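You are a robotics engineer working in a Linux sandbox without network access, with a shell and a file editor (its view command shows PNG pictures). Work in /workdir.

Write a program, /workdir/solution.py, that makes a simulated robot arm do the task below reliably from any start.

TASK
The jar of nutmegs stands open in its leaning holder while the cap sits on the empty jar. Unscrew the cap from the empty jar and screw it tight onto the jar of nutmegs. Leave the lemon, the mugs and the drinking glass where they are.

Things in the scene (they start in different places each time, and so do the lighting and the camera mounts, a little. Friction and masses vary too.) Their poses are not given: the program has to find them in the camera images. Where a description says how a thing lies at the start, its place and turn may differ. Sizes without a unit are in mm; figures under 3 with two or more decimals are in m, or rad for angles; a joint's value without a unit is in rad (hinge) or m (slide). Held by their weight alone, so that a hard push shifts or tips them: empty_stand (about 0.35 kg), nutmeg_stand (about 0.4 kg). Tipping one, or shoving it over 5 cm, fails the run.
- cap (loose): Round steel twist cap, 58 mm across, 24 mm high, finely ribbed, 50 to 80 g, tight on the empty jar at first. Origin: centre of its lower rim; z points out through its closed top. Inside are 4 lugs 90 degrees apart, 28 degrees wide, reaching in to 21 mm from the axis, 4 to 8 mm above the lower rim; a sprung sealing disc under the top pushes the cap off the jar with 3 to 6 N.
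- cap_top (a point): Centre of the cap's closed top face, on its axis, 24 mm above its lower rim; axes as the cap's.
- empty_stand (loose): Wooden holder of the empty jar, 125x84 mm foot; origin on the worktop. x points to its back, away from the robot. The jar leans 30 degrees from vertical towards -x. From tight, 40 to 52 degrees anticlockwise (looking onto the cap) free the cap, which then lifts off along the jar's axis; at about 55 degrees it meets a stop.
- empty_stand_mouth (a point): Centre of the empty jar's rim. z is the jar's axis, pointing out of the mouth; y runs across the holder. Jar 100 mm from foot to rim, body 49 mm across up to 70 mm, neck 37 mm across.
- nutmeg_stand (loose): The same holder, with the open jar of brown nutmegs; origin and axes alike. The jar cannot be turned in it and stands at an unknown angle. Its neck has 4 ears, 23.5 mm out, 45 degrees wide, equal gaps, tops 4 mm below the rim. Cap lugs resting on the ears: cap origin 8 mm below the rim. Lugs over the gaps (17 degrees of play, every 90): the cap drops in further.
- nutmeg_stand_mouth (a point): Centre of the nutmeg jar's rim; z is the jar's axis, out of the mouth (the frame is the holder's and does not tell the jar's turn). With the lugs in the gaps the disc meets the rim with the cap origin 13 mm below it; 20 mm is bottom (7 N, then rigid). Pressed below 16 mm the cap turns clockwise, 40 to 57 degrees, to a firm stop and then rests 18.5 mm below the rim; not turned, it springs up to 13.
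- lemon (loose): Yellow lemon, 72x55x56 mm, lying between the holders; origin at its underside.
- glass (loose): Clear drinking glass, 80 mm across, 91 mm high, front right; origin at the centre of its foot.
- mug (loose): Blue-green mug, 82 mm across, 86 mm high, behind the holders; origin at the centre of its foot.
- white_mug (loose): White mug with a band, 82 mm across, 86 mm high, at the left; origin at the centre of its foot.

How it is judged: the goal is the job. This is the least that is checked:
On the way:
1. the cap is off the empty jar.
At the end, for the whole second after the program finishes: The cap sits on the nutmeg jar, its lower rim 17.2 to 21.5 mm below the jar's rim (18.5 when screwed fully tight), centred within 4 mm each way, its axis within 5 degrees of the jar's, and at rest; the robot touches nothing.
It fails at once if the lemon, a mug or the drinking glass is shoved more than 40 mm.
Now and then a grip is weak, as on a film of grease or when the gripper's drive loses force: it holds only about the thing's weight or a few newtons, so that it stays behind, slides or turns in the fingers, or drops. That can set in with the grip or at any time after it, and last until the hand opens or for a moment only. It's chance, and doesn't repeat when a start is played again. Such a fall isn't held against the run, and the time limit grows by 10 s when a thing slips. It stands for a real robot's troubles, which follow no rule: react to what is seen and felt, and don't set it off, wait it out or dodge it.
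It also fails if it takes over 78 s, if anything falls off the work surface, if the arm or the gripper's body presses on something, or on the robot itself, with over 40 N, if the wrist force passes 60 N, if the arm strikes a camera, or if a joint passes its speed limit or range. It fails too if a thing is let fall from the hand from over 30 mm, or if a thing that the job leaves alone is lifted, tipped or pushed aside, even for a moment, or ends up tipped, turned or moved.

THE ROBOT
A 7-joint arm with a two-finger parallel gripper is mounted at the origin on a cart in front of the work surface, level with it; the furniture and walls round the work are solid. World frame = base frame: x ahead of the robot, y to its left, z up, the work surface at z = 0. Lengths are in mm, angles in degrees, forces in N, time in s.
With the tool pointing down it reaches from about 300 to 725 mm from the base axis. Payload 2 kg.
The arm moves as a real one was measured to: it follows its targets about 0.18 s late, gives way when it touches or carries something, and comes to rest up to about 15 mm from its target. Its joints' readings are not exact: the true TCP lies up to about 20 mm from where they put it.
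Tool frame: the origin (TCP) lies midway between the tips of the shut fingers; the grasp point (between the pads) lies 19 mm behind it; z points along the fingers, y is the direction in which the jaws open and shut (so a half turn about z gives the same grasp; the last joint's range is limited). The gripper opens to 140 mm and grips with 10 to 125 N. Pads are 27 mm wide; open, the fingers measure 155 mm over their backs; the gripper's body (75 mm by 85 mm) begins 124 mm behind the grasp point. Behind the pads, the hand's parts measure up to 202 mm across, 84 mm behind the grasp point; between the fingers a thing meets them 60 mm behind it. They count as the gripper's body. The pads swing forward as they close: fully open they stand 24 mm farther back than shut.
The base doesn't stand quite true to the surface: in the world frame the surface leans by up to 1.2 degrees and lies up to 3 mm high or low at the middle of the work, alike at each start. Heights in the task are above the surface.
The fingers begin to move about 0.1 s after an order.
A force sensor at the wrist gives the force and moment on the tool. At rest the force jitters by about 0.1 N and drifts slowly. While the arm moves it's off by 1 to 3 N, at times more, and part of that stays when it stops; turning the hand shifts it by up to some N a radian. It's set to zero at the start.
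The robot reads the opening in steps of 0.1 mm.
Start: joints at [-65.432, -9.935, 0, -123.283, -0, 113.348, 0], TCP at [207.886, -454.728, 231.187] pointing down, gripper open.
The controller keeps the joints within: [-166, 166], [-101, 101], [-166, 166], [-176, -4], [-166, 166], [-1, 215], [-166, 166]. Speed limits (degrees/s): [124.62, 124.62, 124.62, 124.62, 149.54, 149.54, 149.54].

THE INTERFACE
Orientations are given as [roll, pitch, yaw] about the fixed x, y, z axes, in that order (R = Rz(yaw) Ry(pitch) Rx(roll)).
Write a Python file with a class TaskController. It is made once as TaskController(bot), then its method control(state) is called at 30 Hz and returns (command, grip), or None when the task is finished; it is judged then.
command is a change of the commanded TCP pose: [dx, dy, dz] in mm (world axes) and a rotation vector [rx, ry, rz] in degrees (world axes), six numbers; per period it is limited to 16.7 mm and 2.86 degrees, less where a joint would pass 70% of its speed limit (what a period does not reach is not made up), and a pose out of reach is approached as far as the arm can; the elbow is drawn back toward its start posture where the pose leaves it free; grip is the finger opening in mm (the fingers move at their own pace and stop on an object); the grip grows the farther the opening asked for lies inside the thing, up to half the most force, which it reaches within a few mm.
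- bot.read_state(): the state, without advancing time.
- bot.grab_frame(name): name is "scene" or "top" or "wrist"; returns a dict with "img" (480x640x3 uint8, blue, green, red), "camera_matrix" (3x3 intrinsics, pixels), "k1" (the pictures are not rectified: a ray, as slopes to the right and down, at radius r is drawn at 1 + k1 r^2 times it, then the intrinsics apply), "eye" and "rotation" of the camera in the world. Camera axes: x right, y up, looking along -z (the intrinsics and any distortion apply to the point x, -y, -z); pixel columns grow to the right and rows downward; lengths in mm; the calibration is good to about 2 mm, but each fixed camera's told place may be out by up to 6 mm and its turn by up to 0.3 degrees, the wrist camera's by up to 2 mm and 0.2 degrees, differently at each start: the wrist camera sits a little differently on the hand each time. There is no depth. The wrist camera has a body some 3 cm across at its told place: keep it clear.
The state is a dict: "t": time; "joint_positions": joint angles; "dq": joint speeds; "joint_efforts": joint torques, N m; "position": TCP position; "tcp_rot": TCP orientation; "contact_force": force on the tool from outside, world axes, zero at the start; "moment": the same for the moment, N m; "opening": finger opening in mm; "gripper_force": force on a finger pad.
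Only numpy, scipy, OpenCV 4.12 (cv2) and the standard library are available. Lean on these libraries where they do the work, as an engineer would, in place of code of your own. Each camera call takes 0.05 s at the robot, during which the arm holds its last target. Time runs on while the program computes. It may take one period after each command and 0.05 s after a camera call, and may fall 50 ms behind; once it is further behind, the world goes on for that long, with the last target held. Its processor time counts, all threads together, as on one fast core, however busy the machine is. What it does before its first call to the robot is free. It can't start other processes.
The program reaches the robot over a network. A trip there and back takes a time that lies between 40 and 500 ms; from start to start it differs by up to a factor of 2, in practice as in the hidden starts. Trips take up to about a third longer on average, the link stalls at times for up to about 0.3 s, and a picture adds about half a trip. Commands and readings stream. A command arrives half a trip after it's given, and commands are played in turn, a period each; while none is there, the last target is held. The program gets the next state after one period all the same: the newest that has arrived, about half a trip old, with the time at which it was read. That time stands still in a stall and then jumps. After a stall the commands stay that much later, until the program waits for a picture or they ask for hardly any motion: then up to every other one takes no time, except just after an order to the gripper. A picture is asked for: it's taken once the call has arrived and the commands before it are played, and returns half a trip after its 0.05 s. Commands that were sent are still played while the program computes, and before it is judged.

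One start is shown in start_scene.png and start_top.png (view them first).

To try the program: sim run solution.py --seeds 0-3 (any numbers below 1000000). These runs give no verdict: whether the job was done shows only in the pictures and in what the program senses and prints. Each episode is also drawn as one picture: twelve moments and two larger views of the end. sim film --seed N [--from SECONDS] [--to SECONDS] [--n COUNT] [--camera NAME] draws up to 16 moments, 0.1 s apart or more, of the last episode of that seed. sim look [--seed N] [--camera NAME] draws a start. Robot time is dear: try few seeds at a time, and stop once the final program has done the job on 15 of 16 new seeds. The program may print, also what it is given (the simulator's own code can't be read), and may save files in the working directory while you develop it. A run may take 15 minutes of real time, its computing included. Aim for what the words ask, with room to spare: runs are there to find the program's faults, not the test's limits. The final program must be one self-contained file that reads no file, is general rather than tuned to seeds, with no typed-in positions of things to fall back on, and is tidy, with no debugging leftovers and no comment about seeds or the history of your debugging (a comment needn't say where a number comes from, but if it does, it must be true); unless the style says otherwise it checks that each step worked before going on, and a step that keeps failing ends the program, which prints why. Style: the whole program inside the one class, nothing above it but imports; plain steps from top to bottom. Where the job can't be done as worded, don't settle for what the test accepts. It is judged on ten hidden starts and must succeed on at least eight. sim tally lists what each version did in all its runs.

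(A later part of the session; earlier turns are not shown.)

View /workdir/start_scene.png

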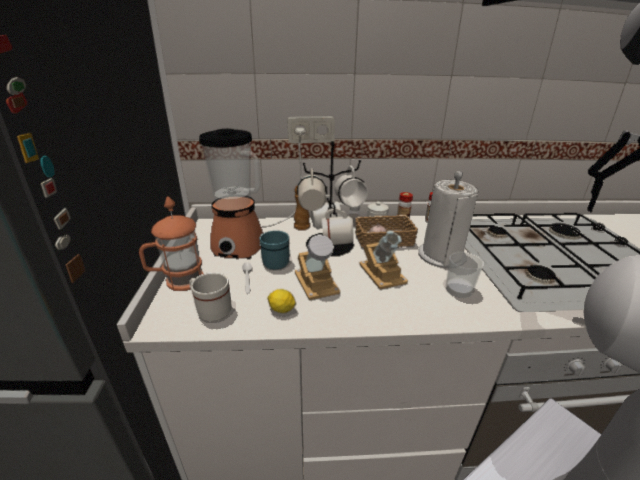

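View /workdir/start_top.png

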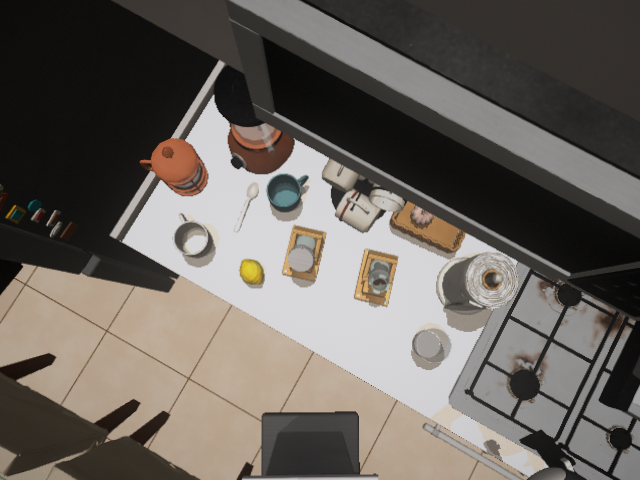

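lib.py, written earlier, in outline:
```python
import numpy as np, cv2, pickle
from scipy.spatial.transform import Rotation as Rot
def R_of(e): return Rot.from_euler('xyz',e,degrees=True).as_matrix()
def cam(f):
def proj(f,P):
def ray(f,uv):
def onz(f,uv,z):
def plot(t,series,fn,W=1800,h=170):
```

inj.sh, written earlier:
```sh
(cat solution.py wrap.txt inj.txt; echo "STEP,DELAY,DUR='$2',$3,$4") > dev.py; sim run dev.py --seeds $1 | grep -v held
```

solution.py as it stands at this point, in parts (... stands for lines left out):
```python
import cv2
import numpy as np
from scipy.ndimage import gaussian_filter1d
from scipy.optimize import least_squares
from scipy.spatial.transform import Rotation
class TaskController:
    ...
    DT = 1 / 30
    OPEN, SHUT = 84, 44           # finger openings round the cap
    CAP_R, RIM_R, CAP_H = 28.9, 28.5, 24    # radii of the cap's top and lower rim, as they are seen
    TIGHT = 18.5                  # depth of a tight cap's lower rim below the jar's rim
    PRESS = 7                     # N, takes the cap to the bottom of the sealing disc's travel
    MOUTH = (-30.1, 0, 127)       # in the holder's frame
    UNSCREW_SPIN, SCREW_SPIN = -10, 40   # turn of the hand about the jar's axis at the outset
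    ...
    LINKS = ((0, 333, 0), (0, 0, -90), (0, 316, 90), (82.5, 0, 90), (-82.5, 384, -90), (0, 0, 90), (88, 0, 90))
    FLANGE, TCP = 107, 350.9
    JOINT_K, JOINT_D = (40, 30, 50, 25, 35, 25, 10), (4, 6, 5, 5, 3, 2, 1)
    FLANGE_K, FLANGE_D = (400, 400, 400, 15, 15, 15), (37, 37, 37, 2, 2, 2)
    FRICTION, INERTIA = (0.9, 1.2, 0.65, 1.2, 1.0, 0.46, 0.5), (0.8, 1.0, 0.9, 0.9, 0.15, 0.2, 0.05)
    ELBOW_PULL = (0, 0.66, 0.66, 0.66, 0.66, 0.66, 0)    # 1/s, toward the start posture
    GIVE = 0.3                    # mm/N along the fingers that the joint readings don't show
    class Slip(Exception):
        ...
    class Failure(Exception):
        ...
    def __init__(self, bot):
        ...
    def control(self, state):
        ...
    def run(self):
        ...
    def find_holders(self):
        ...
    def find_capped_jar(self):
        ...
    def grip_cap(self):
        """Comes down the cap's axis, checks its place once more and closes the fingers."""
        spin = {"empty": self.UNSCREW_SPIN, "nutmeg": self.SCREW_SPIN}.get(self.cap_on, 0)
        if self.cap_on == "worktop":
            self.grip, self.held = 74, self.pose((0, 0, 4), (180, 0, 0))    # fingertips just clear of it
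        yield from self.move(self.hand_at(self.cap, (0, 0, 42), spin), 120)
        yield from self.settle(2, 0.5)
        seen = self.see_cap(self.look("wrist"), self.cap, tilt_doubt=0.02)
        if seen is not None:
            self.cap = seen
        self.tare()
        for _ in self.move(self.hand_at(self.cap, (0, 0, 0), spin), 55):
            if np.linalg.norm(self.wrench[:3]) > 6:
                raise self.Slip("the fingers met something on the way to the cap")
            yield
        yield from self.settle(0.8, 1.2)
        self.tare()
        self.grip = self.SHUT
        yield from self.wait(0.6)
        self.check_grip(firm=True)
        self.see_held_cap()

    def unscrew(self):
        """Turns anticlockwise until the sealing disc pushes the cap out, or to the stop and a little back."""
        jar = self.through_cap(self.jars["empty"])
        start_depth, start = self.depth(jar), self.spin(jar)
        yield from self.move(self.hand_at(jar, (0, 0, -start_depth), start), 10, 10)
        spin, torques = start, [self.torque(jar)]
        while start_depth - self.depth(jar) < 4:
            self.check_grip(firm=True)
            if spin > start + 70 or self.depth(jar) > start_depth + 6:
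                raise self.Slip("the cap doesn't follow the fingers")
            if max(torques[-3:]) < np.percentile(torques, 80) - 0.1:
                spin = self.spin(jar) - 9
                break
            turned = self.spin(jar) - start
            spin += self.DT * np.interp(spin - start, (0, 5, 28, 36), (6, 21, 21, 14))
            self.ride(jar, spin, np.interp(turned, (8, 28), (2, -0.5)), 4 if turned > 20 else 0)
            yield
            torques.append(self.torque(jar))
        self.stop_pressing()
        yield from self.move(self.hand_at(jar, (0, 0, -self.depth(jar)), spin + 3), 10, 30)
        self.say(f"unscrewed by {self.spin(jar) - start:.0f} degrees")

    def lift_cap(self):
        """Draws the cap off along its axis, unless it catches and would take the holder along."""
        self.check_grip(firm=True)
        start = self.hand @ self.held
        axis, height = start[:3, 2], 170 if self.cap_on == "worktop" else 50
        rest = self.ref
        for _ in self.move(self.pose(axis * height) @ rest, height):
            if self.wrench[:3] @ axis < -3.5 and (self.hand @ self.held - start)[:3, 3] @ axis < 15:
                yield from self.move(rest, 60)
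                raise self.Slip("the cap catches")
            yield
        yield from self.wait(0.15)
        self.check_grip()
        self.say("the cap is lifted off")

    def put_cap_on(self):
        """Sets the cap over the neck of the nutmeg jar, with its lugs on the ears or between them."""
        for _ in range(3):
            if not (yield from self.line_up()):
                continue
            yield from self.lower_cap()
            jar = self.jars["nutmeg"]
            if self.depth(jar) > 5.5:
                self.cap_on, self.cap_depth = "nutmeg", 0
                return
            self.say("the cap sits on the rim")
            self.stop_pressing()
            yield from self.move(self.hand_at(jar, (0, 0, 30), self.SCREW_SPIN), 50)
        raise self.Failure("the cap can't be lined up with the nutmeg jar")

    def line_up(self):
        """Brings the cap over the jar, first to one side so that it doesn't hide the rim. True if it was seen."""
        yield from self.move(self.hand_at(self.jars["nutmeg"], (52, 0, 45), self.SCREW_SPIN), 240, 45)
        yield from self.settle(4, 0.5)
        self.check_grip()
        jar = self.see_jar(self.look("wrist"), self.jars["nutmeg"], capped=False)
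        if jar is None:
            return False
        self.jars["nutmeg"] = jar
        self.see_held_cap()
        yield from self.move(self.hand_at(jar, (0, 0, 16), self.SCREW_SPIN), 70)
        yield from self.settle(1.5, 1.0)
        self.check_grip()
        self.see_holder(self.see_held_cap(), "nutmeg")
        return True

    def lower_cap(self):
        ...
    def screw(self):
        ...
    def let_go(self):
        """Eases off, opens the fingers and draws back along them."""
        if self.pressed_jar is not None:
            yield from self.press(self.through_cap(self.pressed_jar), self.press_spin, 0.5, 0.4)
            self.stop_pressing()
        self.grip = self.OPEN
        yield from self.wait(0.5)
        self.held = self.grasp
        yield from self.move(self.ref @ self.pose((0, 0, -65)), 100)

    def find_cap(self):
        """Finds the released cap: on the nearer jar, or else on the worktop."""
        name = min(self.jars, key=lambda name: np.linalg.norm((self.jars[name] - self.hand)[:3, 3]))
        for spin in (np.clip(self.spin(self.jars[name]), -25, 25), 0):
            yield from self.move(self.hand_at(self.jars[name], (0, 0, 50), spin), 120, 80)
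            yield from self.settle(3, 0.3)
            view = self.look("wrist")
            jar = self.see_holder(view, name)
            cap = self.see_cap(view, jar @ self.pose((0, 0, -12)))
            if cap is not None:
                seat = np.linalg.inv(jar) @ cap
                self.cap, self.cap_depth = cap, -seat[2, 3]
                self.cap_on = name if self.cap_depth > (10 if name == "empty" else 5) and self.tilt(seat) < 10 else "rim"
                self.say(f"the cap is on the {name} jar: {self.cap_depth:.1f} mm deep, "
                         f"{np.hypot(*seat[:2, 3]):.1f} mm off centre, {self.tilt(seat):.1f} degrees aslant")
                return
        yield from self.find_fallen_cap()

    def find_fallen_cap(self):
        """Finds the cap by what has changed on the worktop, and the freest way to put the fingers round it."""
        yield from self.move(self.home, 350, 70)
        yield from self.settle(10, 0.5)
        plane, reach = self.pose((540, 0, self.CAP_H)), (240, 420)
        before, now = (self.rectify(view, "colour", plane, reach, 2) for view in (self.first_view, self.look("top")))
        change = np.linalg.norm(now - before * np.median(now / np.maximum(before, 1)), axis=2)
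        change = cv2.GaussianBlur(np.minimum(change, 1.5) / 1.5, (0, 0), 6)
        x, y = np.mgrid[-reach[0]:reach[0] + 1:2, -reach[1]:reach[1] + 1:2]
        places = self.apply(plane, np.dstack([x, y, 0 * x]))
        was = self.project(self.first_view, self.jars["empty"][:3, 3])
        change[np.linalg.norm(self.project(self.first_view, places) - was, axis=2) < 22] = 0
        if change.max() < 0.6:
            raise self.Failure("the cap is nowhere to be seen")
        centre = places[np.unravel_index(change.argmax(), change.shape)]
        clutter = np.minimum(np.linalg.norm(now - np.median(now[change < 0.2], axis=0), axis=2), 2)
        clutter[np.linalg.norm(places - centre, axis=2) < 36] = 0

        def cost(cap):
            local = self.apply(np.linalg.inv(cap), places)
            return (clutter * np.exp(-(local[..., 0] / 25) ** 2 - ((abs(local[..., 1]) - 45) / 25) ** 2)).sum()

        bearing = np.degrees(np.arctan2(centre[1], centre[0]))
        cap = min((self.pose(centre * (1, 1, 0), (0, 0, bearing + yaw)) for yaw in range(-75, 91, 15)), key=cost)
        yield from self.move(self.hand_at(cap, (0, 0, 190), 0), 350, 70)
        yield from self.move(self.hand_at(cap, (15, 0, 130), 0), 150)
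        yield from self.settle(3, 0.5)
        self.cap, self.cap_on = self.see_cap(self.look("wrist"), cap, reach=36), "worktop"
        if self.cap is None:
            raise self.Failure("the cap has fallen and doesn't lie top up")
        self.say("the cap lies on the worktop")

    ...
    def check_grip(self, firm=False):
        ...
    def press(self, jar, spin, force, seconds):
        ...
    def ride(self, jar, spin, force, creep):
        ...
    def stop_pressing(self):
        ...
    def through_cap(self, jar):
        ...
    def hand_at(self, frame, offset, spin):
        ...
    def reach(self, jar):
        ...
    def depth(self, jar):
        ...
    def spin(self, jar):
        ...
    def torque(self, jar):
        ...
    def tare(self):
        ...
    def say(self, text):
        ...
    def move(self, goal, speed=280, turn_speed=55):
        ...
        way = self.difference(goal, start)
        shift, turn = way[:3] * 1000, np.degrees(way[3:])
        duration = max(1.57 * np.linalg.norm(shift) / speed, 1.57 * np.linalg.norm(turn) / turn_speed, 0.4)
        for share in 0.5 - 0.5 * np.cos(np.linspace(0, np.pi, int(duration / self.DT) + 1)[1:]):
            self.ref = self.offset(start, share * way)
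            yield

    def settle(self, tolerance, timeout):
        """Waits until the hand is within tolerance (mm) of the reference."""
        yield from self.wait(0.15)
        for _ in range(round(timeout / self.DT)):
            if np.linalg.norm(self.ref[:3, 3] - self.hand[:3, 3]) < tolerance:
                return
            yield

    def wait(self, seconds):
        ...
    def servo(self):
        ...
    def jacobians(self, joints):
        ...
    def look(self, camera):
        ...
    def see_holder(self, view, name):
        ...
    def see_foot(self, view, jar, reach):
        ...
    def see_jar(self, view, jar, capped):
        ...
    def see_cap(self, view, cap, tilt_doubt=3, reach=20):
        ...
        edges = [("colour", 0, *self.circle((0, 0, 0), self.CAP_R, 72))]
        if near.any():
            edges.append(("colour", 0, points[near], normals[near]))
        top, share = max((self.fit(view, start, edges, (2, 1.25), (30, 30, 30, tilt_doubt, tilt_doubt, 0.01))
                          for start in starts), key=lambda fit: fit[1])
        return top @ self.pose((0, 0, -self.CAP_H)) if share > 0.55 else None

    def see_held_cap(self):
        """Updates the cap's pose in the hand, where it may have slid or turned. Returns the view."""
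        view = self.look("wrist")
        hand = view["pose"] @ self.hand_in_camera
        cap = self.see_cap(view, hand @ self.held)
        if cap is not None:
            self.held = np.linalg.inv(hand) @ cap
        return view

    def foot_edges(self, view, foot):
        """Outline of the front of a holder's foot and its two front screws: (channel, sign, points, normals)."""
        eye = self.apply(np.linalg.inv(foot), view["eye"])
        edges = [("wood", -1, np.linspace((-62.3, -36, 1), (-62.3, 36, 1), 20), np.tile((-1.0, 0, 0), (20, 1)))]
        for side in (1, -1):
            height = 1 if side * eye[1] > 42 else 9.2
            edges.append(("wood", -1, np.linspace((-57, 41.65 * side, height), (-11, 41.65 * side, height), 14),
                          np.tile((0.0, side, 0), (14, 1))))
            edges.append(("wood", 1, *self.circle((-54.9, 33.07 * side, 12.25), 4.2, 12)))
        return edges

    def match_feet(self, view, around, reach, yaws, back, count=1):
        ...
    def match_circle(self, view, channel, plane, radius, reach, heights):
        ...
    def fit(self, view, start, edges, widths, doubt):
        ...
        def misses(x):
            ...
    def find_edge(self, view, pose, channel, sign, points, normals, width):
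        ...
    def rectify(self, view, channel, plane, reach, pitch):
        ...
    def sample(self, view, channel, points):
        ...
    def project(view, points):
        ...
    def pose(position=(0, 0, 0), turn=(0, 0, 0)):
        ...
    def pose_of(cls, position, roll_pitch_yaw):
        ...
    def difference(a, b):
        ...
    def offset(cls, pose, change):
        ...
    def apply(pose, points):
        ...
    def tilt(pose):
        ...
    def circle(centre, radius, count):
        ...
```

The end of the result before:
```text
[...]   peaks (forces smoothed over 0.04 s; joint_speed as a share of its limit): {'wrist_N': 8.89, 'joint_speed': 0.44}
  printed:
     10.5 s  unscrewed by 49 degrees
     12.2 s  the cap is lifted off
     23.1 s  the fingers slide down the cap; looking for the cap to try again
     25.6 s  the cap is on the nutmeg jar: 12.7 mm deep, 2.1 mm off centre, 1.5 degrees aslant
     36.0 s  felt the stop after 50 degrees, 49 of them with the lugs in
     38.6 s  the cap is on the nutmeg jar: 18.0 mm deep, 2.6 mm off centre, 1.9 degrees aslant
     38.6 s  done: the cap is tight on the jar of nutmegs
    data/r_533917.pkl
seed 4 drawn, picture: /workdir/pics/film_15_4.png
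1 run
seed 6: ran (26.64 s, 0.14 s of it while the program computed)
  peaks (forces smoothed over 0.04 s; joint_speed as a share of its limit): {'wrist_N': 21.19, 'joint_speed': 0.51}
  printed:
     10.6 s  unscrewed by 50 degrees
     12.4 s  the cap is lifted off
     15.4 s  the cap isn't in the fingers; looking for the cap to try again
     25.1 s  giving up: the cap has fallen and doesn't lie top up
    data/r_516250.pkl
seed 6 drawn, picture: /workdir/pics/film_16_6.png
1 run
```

```bash
cd /workdir; sim film --seed 6 --from 13.2 --to 15.4 --n 12 --camera top; python3 -c "
from lib import *
L,V,F=pickle.load(open('data/r_516250.pkl','rb'))
cv2.imwrite('m.png',np.hstack([V[-2]['img'],V[-1]['img']]))
print([(round(l['t'],1),l['contact_force'].round().tolist(),l['position'].round().tolist()) for l in L if np.linalg.norm(l['contact_force'])>9][::3])"
```

View /workdir/m.png

View /workdir/pics/film_16_6.png

```text
picture: /workdir/pics/part_0_6.png
[(24.5, [-16.0, -0.0, 42.0], [565.0, -148.0, 130.0])]
```

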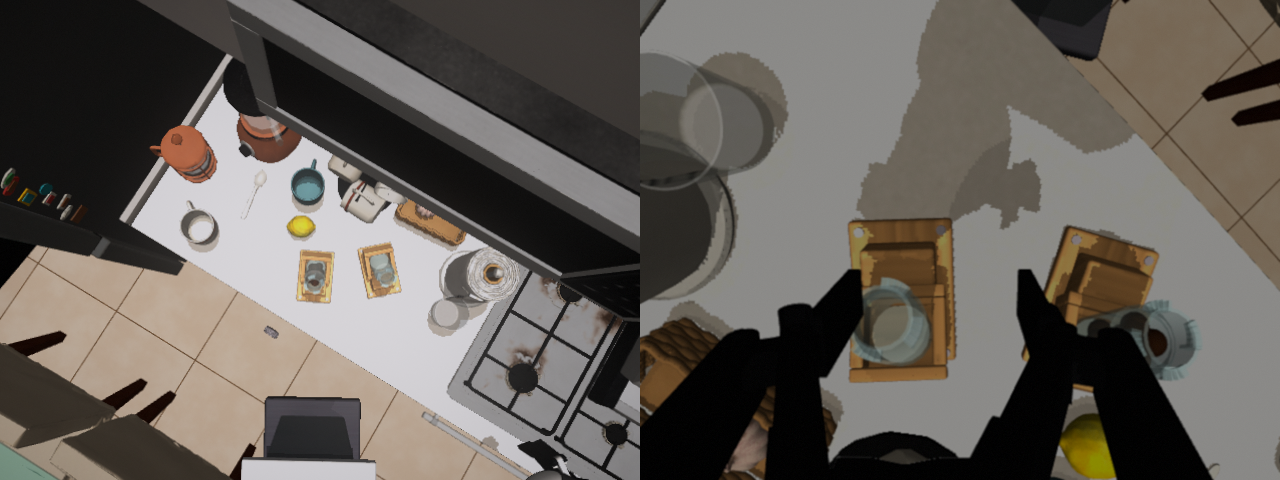

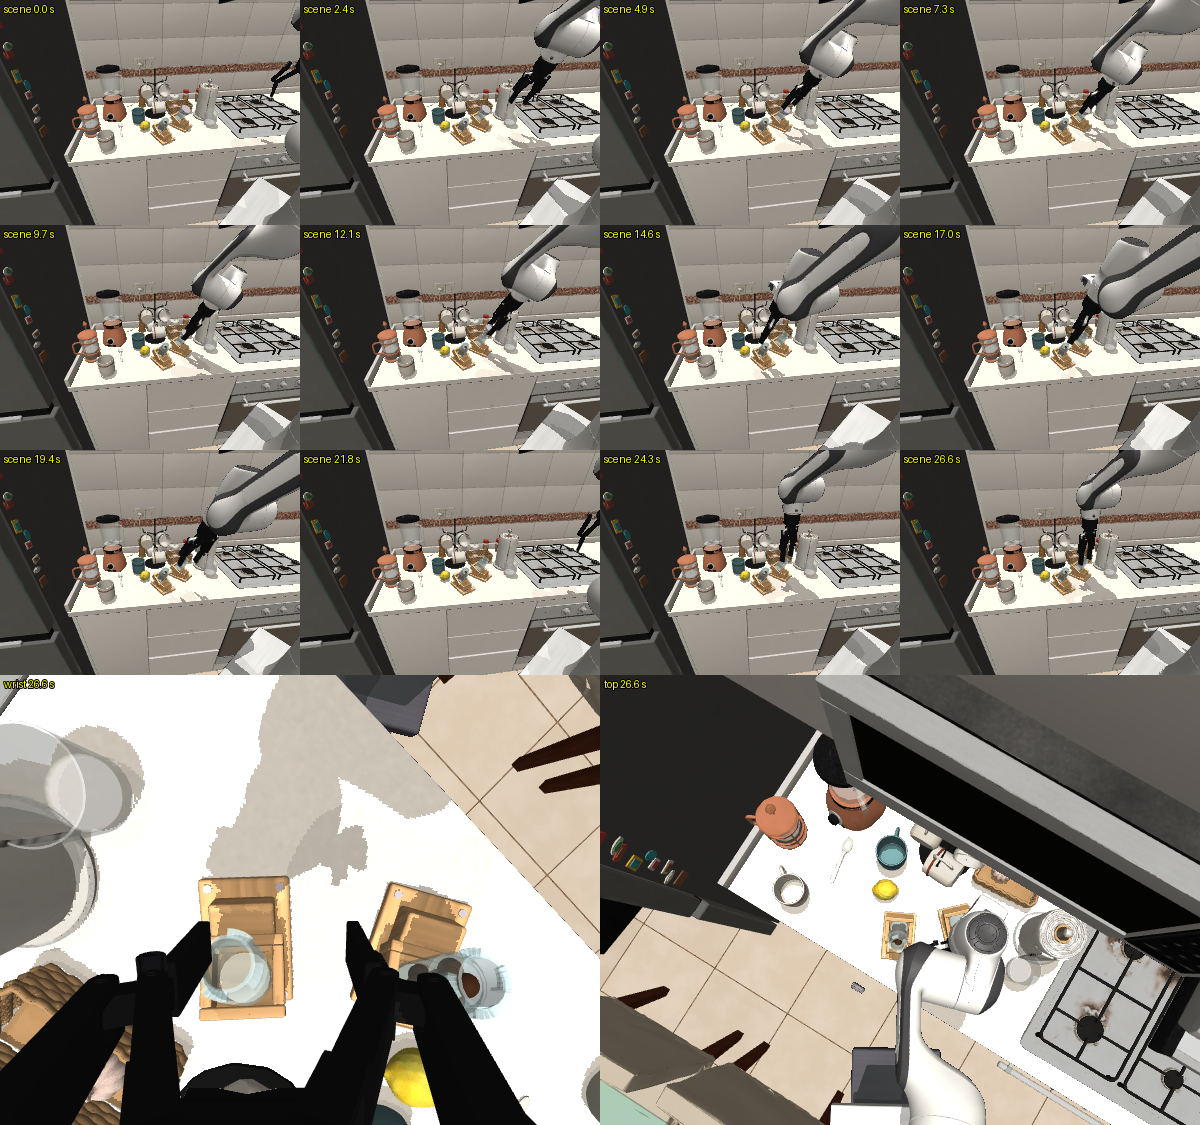

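```bash
cd /workdir; python3 - <<'E'
s=open('solution.py').read()
def rep(a,b):
    global s
    assert a in s,a
    s=s.replace(a,b)
rep('''        change = cv2.GaussianBlur(np.minimum(change, 1.5) / 1.5, (0, 0), 6)
''','')
rep('''        was = self.project(self.first_view, self.jars["empty"][:3, 3])
        change[np.linalg.norm(self.project(self.first_view, places) - was, axis=2) < 22] = 0
''','''        for jar in self.jars.values():
            foot = self.apply(self.mouth @ np.linalg.inv(jar), places)
            change[(abs(foot[..., 0]) < 75) & (abs(foot[..., 1]) < 50)] = 0
            change[np.linalg.norm(self.project(self.first_view, places) - self.project(self.first_view, jar[:3, 3]), axis=2) < 22] = 0
        change = cv2.GaussianBlur(np.minimum(change, 1.5) / 1.5, (0, 0), 6)
''')
rep('''        yield from self.move(self.hand_at(cap, (0, 0, 190), 0), 350, 70)
        yield from self.move(self.hand_at(cap, (15, 0, 130), 0), 150)
''','''        yield from self.move(self.hand_at(cap, (25, 0, 195), 0), 350, 70)
''')
rep('''        yield from self.move(self.hand_at(self.cap, (0, 0, 42), spin), 120)
''','''        self.tare()
        yield from self.approach(self.hand_at(self.cap, (0, 0, 42), spin), 110)
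''')
rep('''        for _ in self.move(self.hand_at(self.cap, (0, 0, 0), spin), 55):
            if np.linalg.norm(self.wrench[:3]) > 6:
                raise self.Slip("the fingers met something on the way to the cap")
            yield
''','''        yield from self.approach(self.hand_at(self.cap, (0, 0, 0), spin), 55)
''')
rep('''    def settle(''','''    def approach(self, goal, speed):
        """A move of the open hand that ends at a touch."""
        for _ in self.move(goal, speed):
            if np.linalg.norm(self.wrench[:3]) > 7:
                self.ref = self.last_ref = self.hand
                raise self.Slip("the fingers met something on the way to the cap")
            yield

    def settle(''')
rep("self.ref @ self.pose((0, 0, -65)), 100)","self.ref @ self.pose((0, 0, -max(65, 185 - self.ref[2, 3]))), 110)")
rep('''on the nearer jar, or else on the worktop."""
        name = min(self.jars, key=lambda name: np.linalg.norm((self.jars[name] - self.hand)[:3, 3]))
        for spin in (np.clip(self.spin(self.jars[name]), -25, 25), 0):
            yield from self.move(self.hand_at(self.jars[name], (0, 0, 50), spin), 120, 80)
''','''on the nearer jar, on the other one, or else on the worktop."""
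        near, far = sorted(self.jars, key=lambda name: np.linalg.norm((self.jars[name] - self.hand)[:3, 3]))
        for name, spin in ((near, np.clip(self.spin(self.jars[near]), -25, 25)), (near, 0), (far, 0)):
            yield from self.move(self.hand_at(self.jars[name], (0, 0, 50), spin), 240, 80)
''')
open('solution.py','w').write(s)
w=open('inj.txt').read()
w=w.replace("    def line_up(s): s.arm('line_up');return (yield from super().line_up())\n","""    def line_up(s):
        if STEP=='table' and not s.on:
            s.on=True
            for z in (180,24): yield from s.move(s.hand_at(s.pose((465,-130,z)),(0,0,0),0),150)
            yield from s.wait(.4);s.grip=75;yield from s.wait(.5);yield from s.move(s.ref@s.pose((0,0,-160)));s.grip=s.SHUT;yield from s.wait(.6);s.check_grip()
        s.arm('line_up');return (yield from super().line_up())
""").replace("if s.at is not None and s.at<st['t']<s.at+DUR+.4: st","if s.at is not None and s.at<st['t']<s.at+DUR+.3: st")
open('inj.txt','w').write(w)
E
sh inj.sh 3 unscrew 1.5 2.8; sh inj.sh 6 table 0 0;  sh inj.sh 10 lower 1.3 0.4
```

```text
seed 3: ran (53.71 s, 0.21 s of it while the program computed)
  peaks (forces smoothed over 0.04 s; joint_speed as a share of its limit): {'wrist_N': 10.69, 'joint_speed': 0.6}
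  printed:
     11.8 s  unscrewed by 47 degrees
     13.5 s  the cap is lifted off
     24.4 s  the cap sits on the rim
     39.8 s  the cap doesn't reach its stop; looking for the cap to try again
     52.1 s  giving up: the cap has fallen and doesn't lie top up
    data/r_533367.pkl
seed 3 drawn, picture: /workdir/pics/film_17_3.png
1 run
seed 6: ran (33.1 s, 0.17 s of it while the program computed)
  peaks (forces smoothed over 0.04 s; joint_speed as a share of its limit): {'wrist_N': 4.46, 'joint_speed': 0.58}
  printed:
      6.9 s  the grip is weak; looking for the cap to try again
      8.9 s  the cap is on the empty jar: 16.6 mm deep, 0.5 mm off centre, 0.7 degrees aslant
     16.1 s  unscrewed by 43 degrees
     17.9 s  the cap is lifted off
     23.5 s  the cap isn't in the fingers; looking for the cap to try again
     31.5 s  giving up: the cap is nowhere to be seen
    data/r_516250.pkl
seed 6 drawn, picture: /workdir/pics/film_18_6.png
1 run
seed 10: ran (34.84 s, 0.09 s of it while the program computed)
  peaks (forces smoothed over 0.04 s; joint_speed as a share of its limit): {'wrist_N': 6.93, 'joint_speed': 0.63}
  printed:
     10.1 s  unscrewed by 46 degrees
     11.8 s  the cap is lifted off
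     19.2 s  the cap sits on the rim
     25.2 s  the cap sits on the rim
     32.4 s  the cap sits on the rim
     33.4 s  giving up: the cap can't be lined up with the nutmeg jar
    data/r_521094.pkl
seed 10 drawn, picture: /workdir/pics/film_19_10.png
1 run
```

```bash
cd /workdir; python3 pl.py data/r_533367.pkl 8 40; cp p.png p1.png; cp v.png v1.png; python3 pl.py data/r_521094.pkl 12 27; python3 -c "
from lib import *
L,V,F=pickle.load(open('data/r_516250.pkl','rb'))
print([(round(l['t'],2),round(l['opening'],1),round(l['gripper_force'],1)) for l in L if 5.5<l['t']<7.6][::2])
A=pickle.load(open('data/r_533367.pkl','rb'))[1]
cv2.imwrite('m.png',np.vstack([np.hstack([V[0]['img'],V[-1]['img']]),np.hstack([A[-2]['img'],A[-1]['img']])]))"
```

View /workdir/v1.png

View /workdir/v.png

View /workdir/m.png

```text
[(5.51, 84.0, 0.0), (5.58, 84.0, 0.0), (5.64, 84.0, 0.0), (5.71, 84.0, 0.0), (5.78, 84.0, 0.0), (5.84, 84.0, 0.0), (5.91, 84.0, 0.0), (5.97, 84.0, 0.0), (6.04, 84.0, 0.0), (6.1, 84.0, 0.0), (6.17, 84.0, 0.0), (6.24, 84.0, 0.0), (6.31, 84.0, 0.0), (6.38, 84.0, 0.0), (6.44, 84.0, 0.0), (6.51, 80.0, 0.0), (6.58, 63.7, 0.0), (6.64, 55.1, 63.5), (6.71, 55.1, 63.4), (6.78, 55.1, 63.4), (6.84, 54.8, 57.8), (6.91, 57.3, 6.1), (6.97, 57.8, 2.0), (7.04, 57.8, 1.8), (7.11, 61.6, 0.0), (7.17, 78.0, 0.0), (7.24, 83.9, 0.0), (7.3, 84.0, 0.0), (7.38, 84.0, 0.0), (7.44, 84.0, 0.0), (7.51, 84.0, 0.0), (7.57, 84.0, 0.0)]
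```

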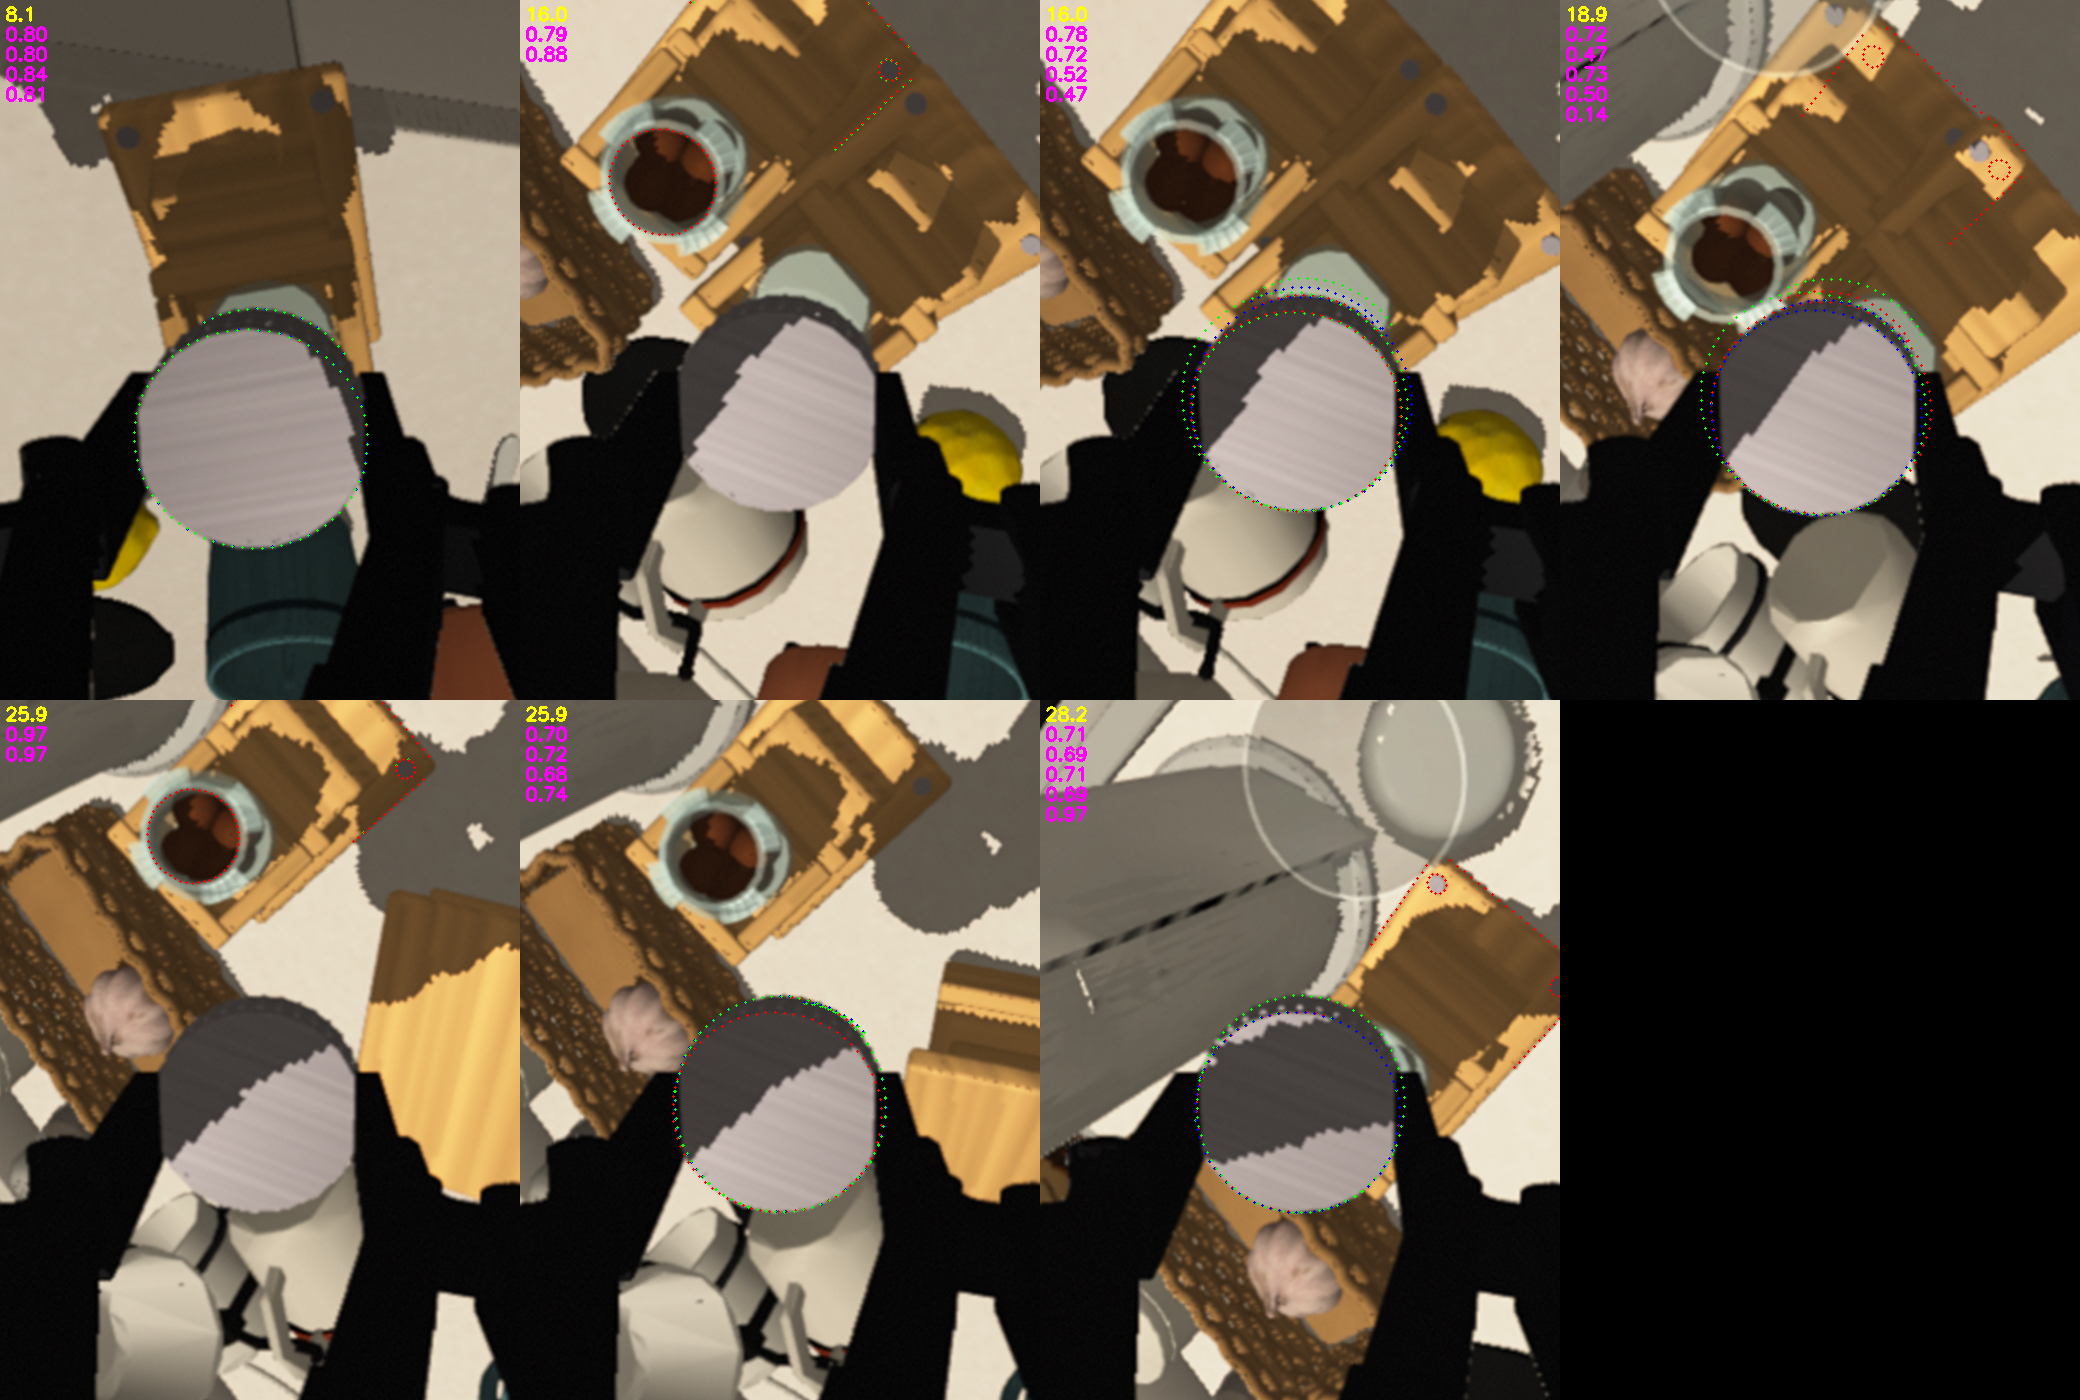

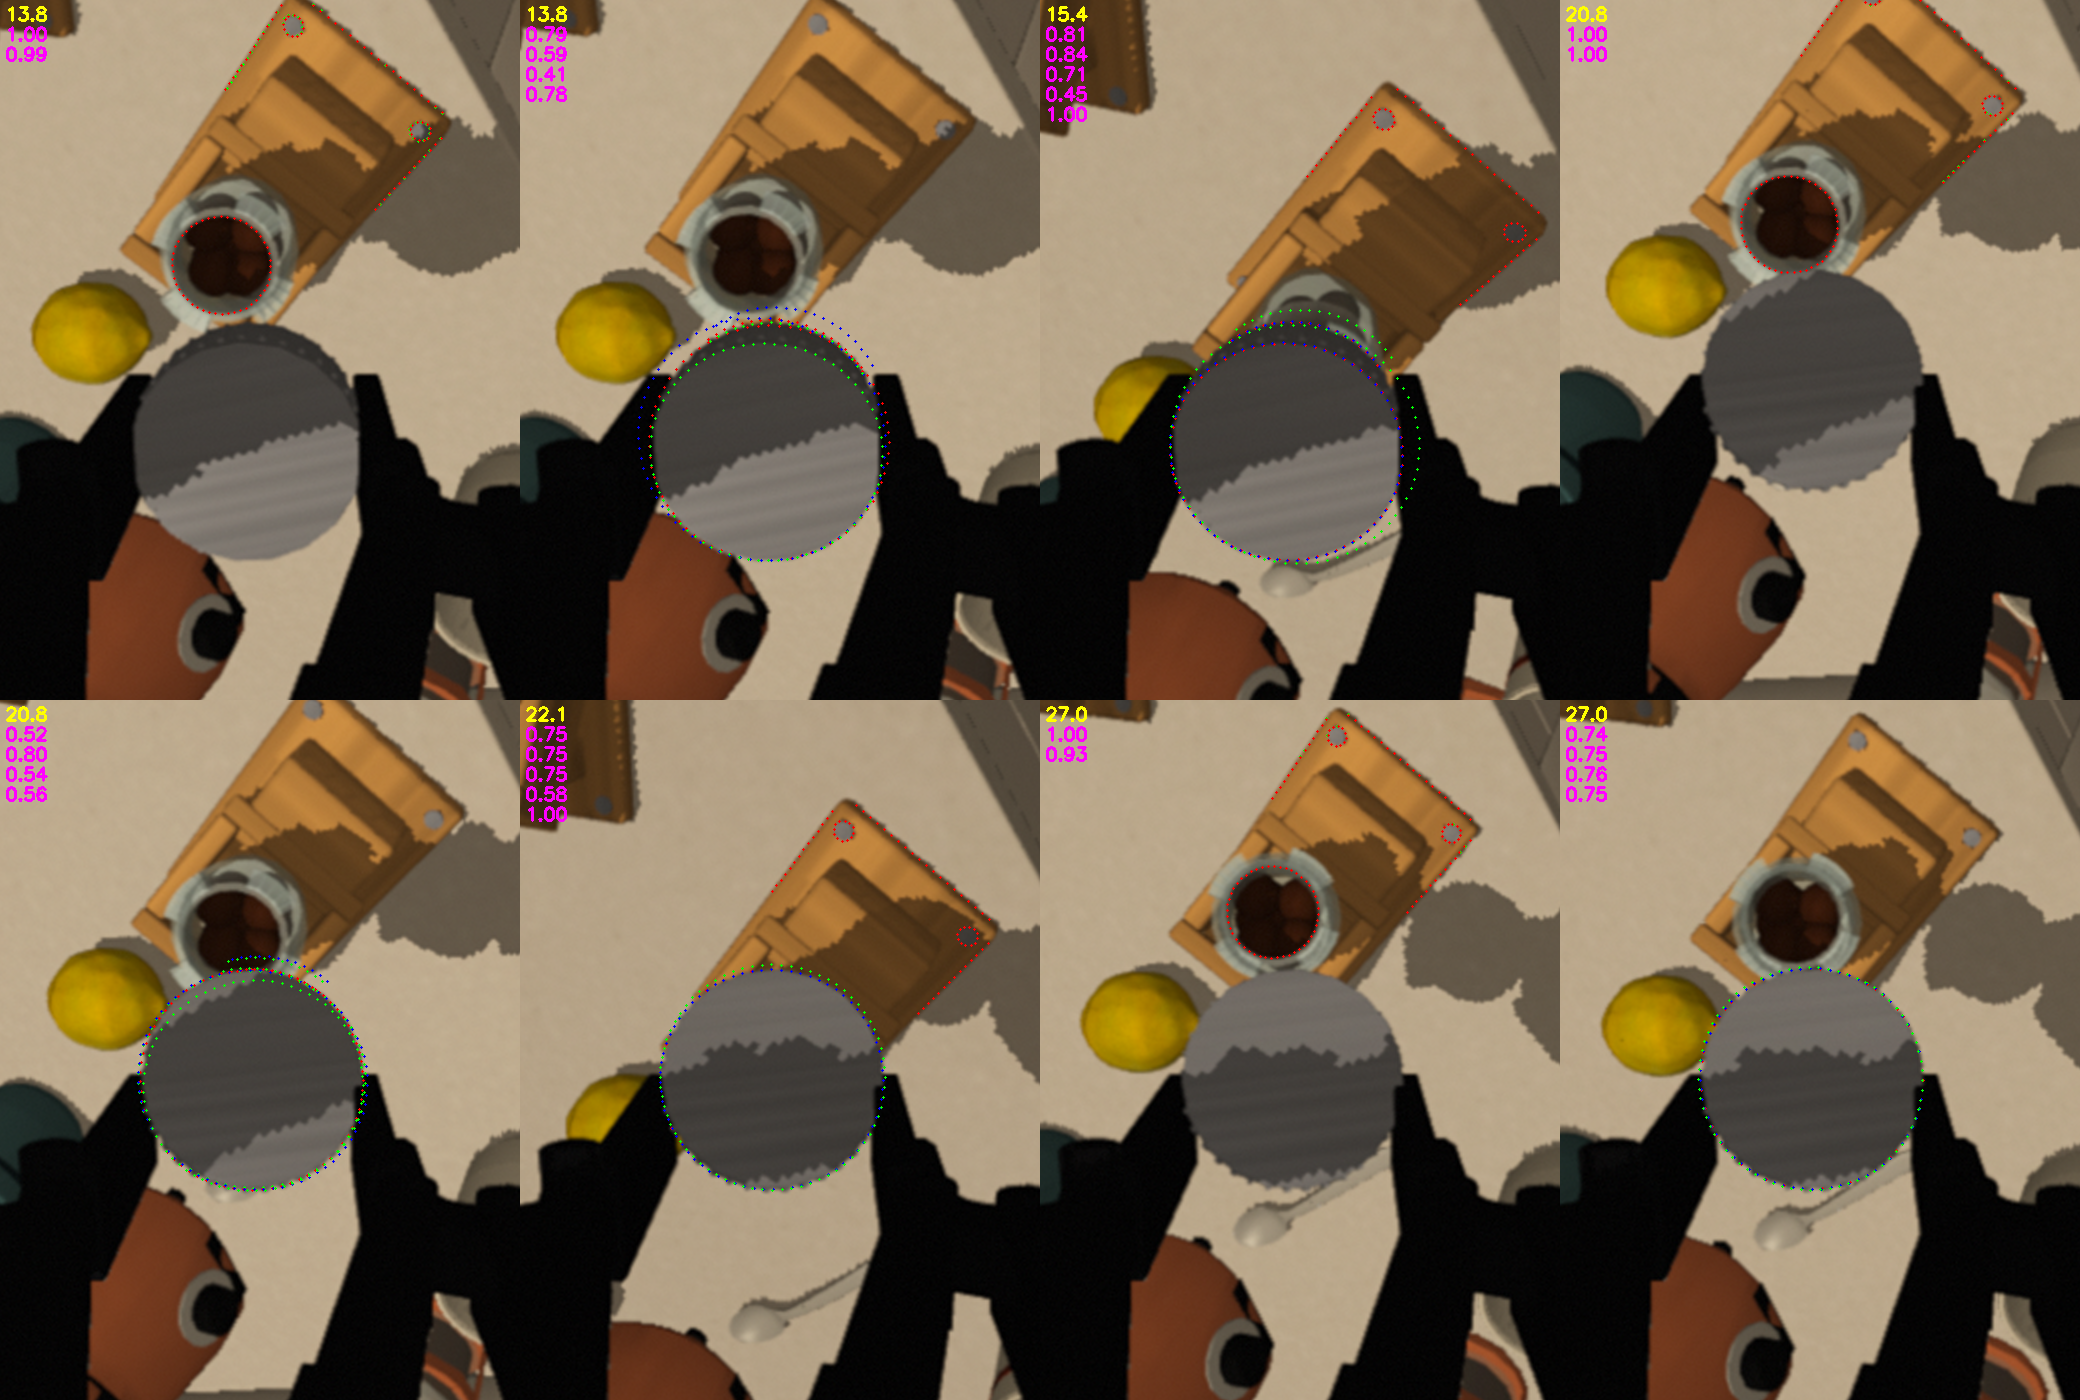

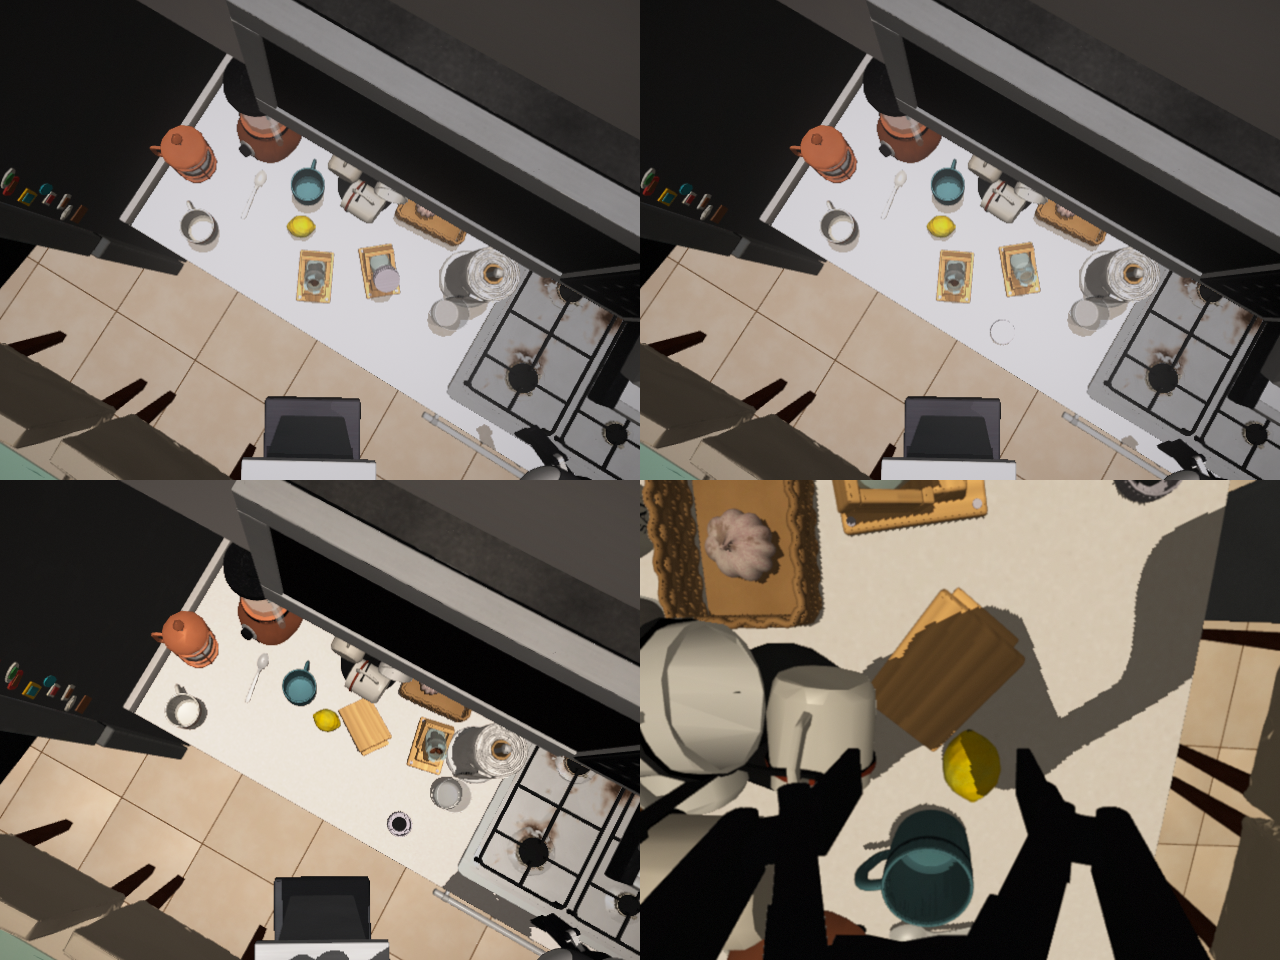

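```bash
cd /workdir; cat > lf.py <<'E'
from lib import *
import glob
for fn in sorted(glob.glob('data/r_*.pkl')):
    L,V,F=pickle.load(open(fn,'rb'));k=next((i for i in range(1,len(L)) if L[i-1]['pf']<0 and L[i]['pf']==0),None)
    if k is None: continue
    S=L[k:k+75];a=L[k]['empty'][:3,2];f=np.array([l['w'][:3]@a for l in S]);h=np.array([(l['position']-S[0]['position'])@a for l in S]);fz=np.array([l['w'][2] for l in S])
    print(fn,np.convolve(fz,np.ones(4)/4,'same')[10::4].round(1),np.convolve(f,np.ones(4)/4,'same').min().round(1))
print(h[10::4].round())
E
python3 lf.py
```

```text
data/r_506055.pkl [ 0.2  0.2  0.3 -0.4 -1.1 -1.4 -1.4 -0.8 -0.8 -0.6 -0.7 -1.  -0.9 -0.9
 -1.  -0.9 -0.6] -1.3
data/r_507302.pkl [ 0.8  1.   0.9 -0.1 -0.4 -0.7 -0.8 -0.8 -0.4 -0.4 -0.6 -0.4 -0.5 -0.6
 -0.7 -0.3 -0. ] -1.0
data/r_516250.pkl [-0.6 -0.4 -0.3 -0.6 -1.  -1.2 -1.1 -0.9 -1.1 -0.7 -1.1 -1.2 -1.4 -1.2
 -0.9 -0.8 -0.7] -1.4
data/r_518138.pkl [-0.9 -0.9 -0.8 -1.1 -1.1 -0.9 -0.7 -0.7 -0.9 -0.9 -0.8 -0.9 -0.7 -0.8
 -0.6 -0.6 -0.5] -1.1
data/r_521094.pkl [-0.7  0.4  1.5  0.1 -0.9 -0.9 -0.6 -1.  -0.9 -0.5 -0.4 -0.5 -0.4 -0.5
 -0.6 -0.6 -0.4] -1.2
data/r_531742.pkl [-0.3 -1.  -1.2 -1.2 -1.  -0.6 -1.1 -0.9 -0.9 -0.6 -0.5 -0.5 -0.8 -0.7
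 -0.6 -0.7 -1. ] -1.4
data/r_531984.pkl [-0.4 -0.8 -0.8 -1.1 -1.1 -1.  -0.9 -1.1 -1.2 -0.6 -0.7 -0.8 -1.  -0.9
 -1.1 -0.9 -0.5] -1.0
data/r_533047.pkl [-0.4 -0.6  0.2  0.1 -0.1 -0.3 -0.6 -1.3 -1.2 -1.  -0.9 -0.8 -1.2 -1.1
 -1.2 -1.1 -0.6] -1.1
data/r_533367.pkl [-0.  -0.4 -0.3 -0.2 -0.4 -0.7 -1.  -1.1 -2.8 -3.8 -4.2 -4.3 -4.  -3.8
 -4.1 -4.3 -3. ] -3.7
data/r_533917.pkl [ 1.2  1.9  2.1  0.2 -0.5 -0.4 -0.4 -0.6 -0.7 -0.9 -0.5 -0.1 -0.2 -0.3
 -0.5 -0.5 -0.4] -1.0
[ 1.  1.  1.  1.  2.  7. 13. 21. 28. 34. 40. 44. 48. 49. 50. 50. 50.]
```

```bash
cd /workdir; python3 - <<'E'
s=open('solution.py').read()
def rep(a,b):
    global s
    assert a in s,a
    s=s.replace(a,b)
def span(a,b,new):
    global s
    s=s[:s.index(a)]+new+s[s.index(b):]
rep('''        self.say(f"unscrewed by''','''        self.check_grip(firm=True)
        if self.see_held_cap(self.look("wrist")) > 3:
            raise self.Slip("the fingers slid on the cap")
        self.say(f"unscrewed by''')
span("    def lift_cap(","    def put_cap_on(",'''    def lift_cap(self):
        """Draws the cap off along its axis, unless it catches and the holder's weight comes with it."""
        self.check_grip(firm=True)
        rest, height, loads = self.ref, 170 if self.cap_on == "worktop" else 50, [0]
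        for _ in self.move(self.pose((self.hand @ self.held)[:3, 2] * height) @ rest, min(height, 100)):
            loads.append(-self.wrench[2])
            if min(loads[-4:]) > 2.6:
                yield from self.move(rest, 40)
                yield from self.wait(0.3)
                raise self.Slip("the cap catches")
            yield
        yield from self.wait(0.15)
        self.check_grip()
        self.say("the cap is lifted off")

''')
span("    def put_cap_on(","    def line_up(",'''    def put_cap_on(self):
        """Sets the cap over the neck of the nutmeg jar, with its lugs on the ears or between them."""
        for attempt in range(3):
            if not (yield from self.line_up()):
                continue
            yield from self.lower_cap()
            jar = self.jars["nutmeg"]
            self.check_grip()
            if 5.5 < self.depth(jar) < 22:
                self.cap_on, self.cap_depth = "nutmeg", 0
                return
            shifted = self.see_held_cap(self.look("wrist")) > 3
            off_centre = np.linalg.norm((np.linalg.inv(jar) @ self.hand @ self.held)[:2, 3])
            if (shifted or attempt) and self.depth(jar) > 2 and off_centre < 8:
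                raise self.Slip("the cap is over the neck, but has shifted in the fingers")
            self.say("the cap doesn't go over the neck")
            self.stop_pressing()
            yield from self.move(self.pose(jar[:3, 2] * 35) @ self.ref, 50)
        raise self.Failure("the cap can't be lined up with the nutmeg jar")

''')
rep('''        jar = self.see_jar(self.look("wrist"), self.jars["nutmeg"], capped=False)
        if jar is None:
            return False
        self.jars["nutmeg"] = jar
        self.see_held_cap()
''','''        view = self.look("wrist")
        self.see_held_cap(view)
        jar = self.see_jar(view, self.jars["nutmeg"], capped=False)
        if jar is None:
            self.see_holder(view, "nutmeg")
            return False
        self.jars["nutmeg"] = jar
''')
rep('''        self.see_holder(self.see_held_cap(), "nutmeg")
''','''        view = self.look("wrist")
        self.see_held_cap(view)
        self.see_holder(view, "nutmeg")
''')
rep('''        self.see_held_cap()
''','''        self.see_held_cap(self.look("wrist"))
''')
span("    def see_held_cap(","    def foot_edges(",'''    def see_held_cap(self, view):
        """Updates the cap's pose in the hand, where it may have slid or turned. Returns how far it has moved."""
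        hand, before = view["pose"] @ self.hand_in_camera, self.held
        cap = self.see_cap(view, hand @ before)
        if cap is not None:
            self.held = np.linalg.inv(hand) @ cap
        return np.linalg.norm((self.held - before)[:3, 3])

''')
rep('''        change = cv2.GaussianBlur(np.minimum(change, 1.5) / 1.5, (0, 0), 6)
''','''        ring = np.float32(abs(np.hypot(*np.mgrid[-34:35:2, -34:35:2]) - 28) < 3)    # its top may match the worktop
        change = cv2.filter2D(np.minimum(change, 1), -1, ring / ring.sum())
''')
rep("if change.max() < 0.6:","if change.max() < 0.4:")
rep("np.median(now[change < 0.2], axis=0)","np.percentile(now, 70, axis=(0, 1))")
rep('''        self.cap, self.cap_on = self.see_cap(self.look("wrist"), cap, reach=36), "worktop"
        if self.cap is None:
            raise self.Failure("the cap has fallen and doesn't lie top up")
''','''        view = self.look("wrist")
        self.cap, self.cap_on = self.see_cap(view, cap, reach=36), "worktop"
        if self.cap is None:
            raise self.Failure("the fallen cap doesn't lie flat")
        top = self.rectify(view, "colour", self.cap @ self.pose((0, 0, self.CAP_H)), (20, 20), 2).mean(2)
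        if top[7:14, 7:14].mean() < 0.7 * np.percentile(top, 80):    # the dark sealing disc shows
            raise self.Failure("the fallen cap lies upside down")
''')
open('solution.py','w').write(s)
w=open('wrap.txt').read().replace("def see_held_cap(s):\n        v=super().see_held_cap()","def see_held_cap(s,w):\n        v=super().see_held_cap(w)");open('wrap.txt','w').write(w)
E
sh inj.sh 3 unscrew 1.5 2.8; sh inj.sh 6 table 0 0;  sh inj.sh 10 lower 1.3 0.4
```

```text
seed 3: ran (39.9 s, 0.47 s of it while the program computed)
  peaks (forces smoothed over 0.04 s; joint_speed as a share of its limit): {'wrist_N': 7.48, 'joint_speed': 0.58}
  printed:
     11.9 s  unscrewed by 50 degrees
     13.8 s  the cap catches; looking for the cap to try again
     15.8 s  the cap is on the empty jar: 17.9 mm deep, 0.8 mm off centre, 0.6 degrees aslant
     23.1 s  unscrewed by 45 degrees
     24.9 s  the cap is lifted off
     35.7 s  felt the stop after 62 degrees, 47 of them with the lugs in
     38.2 s  the cap is on the nutmeg jar: 18.5 mm deep, 2.3 mm off centre, 1.1 degrees aslant
     38.2 s  done: the cap is tight on the jar of nutmegs
    data/r_533367.pkl
seed 3 drawn, picture: /workdir/pics/film_20_3.png
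1 run
seed 6: ran (57.91 s, 0.35 s of it while the program computed)
  peaks (forces smoothed over 0.04 s; joint_speed as a share of its limit): {'wrist_N': 8.66, 'joint_speed': 0.54}
  printed:
      6.8 s  the grip is weak; looking for the cap to try again
      8.7 s  the cap is on the empty jar: 16.5 mm deep, 0.4 mm off centre, 0.6 degrees aslant
     16.3 s  unscrewed by 44 degrees
     18.3 s  the cap is lifted off
     23.9 s  the cap isn't in the fingers; looking for the cap to try again
     34.2 s  the cap lies on the worktop
     41.6 s  the cap is lifted off
     53.6 s  felt the stop after 54 degrees, 54 of them with the lugs in
     56.2 s  the cap is on the nutmeg jar: 19.4 mm deep, 1.1 mm off centre, 1.3 degrees aslant
     56.2 s  done: the cap is tight on the jar of nutmegs
    data/r_516250.pkl
seed 6 drawn, picture: /workdir/pics/film_21_6.png
1 run
seed 10: ran (39.87 s, 0.36 s of it while the program computed)
  peaks (forces smoothed over 0.04 s; joint_speed as a share of its limit): {'wrist_N': 56.93, 'joint_speed': 0.61}
  printed:
     10.1 s  unscrewed by 46 degrees
     12.0 s  the cap is lifted off
     20.0 s  the cap doesn't go over the neck
     26.6 s  the cap is over the neck, but has shifted in the fingers; looking for the cap to try again
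     38.3 s  giving up: the fallen cap doesn't lie flat
    data/r_521094.pkl
seed 10 drawn, picture: /workdir/pics/film_22_10.png
1 run
```

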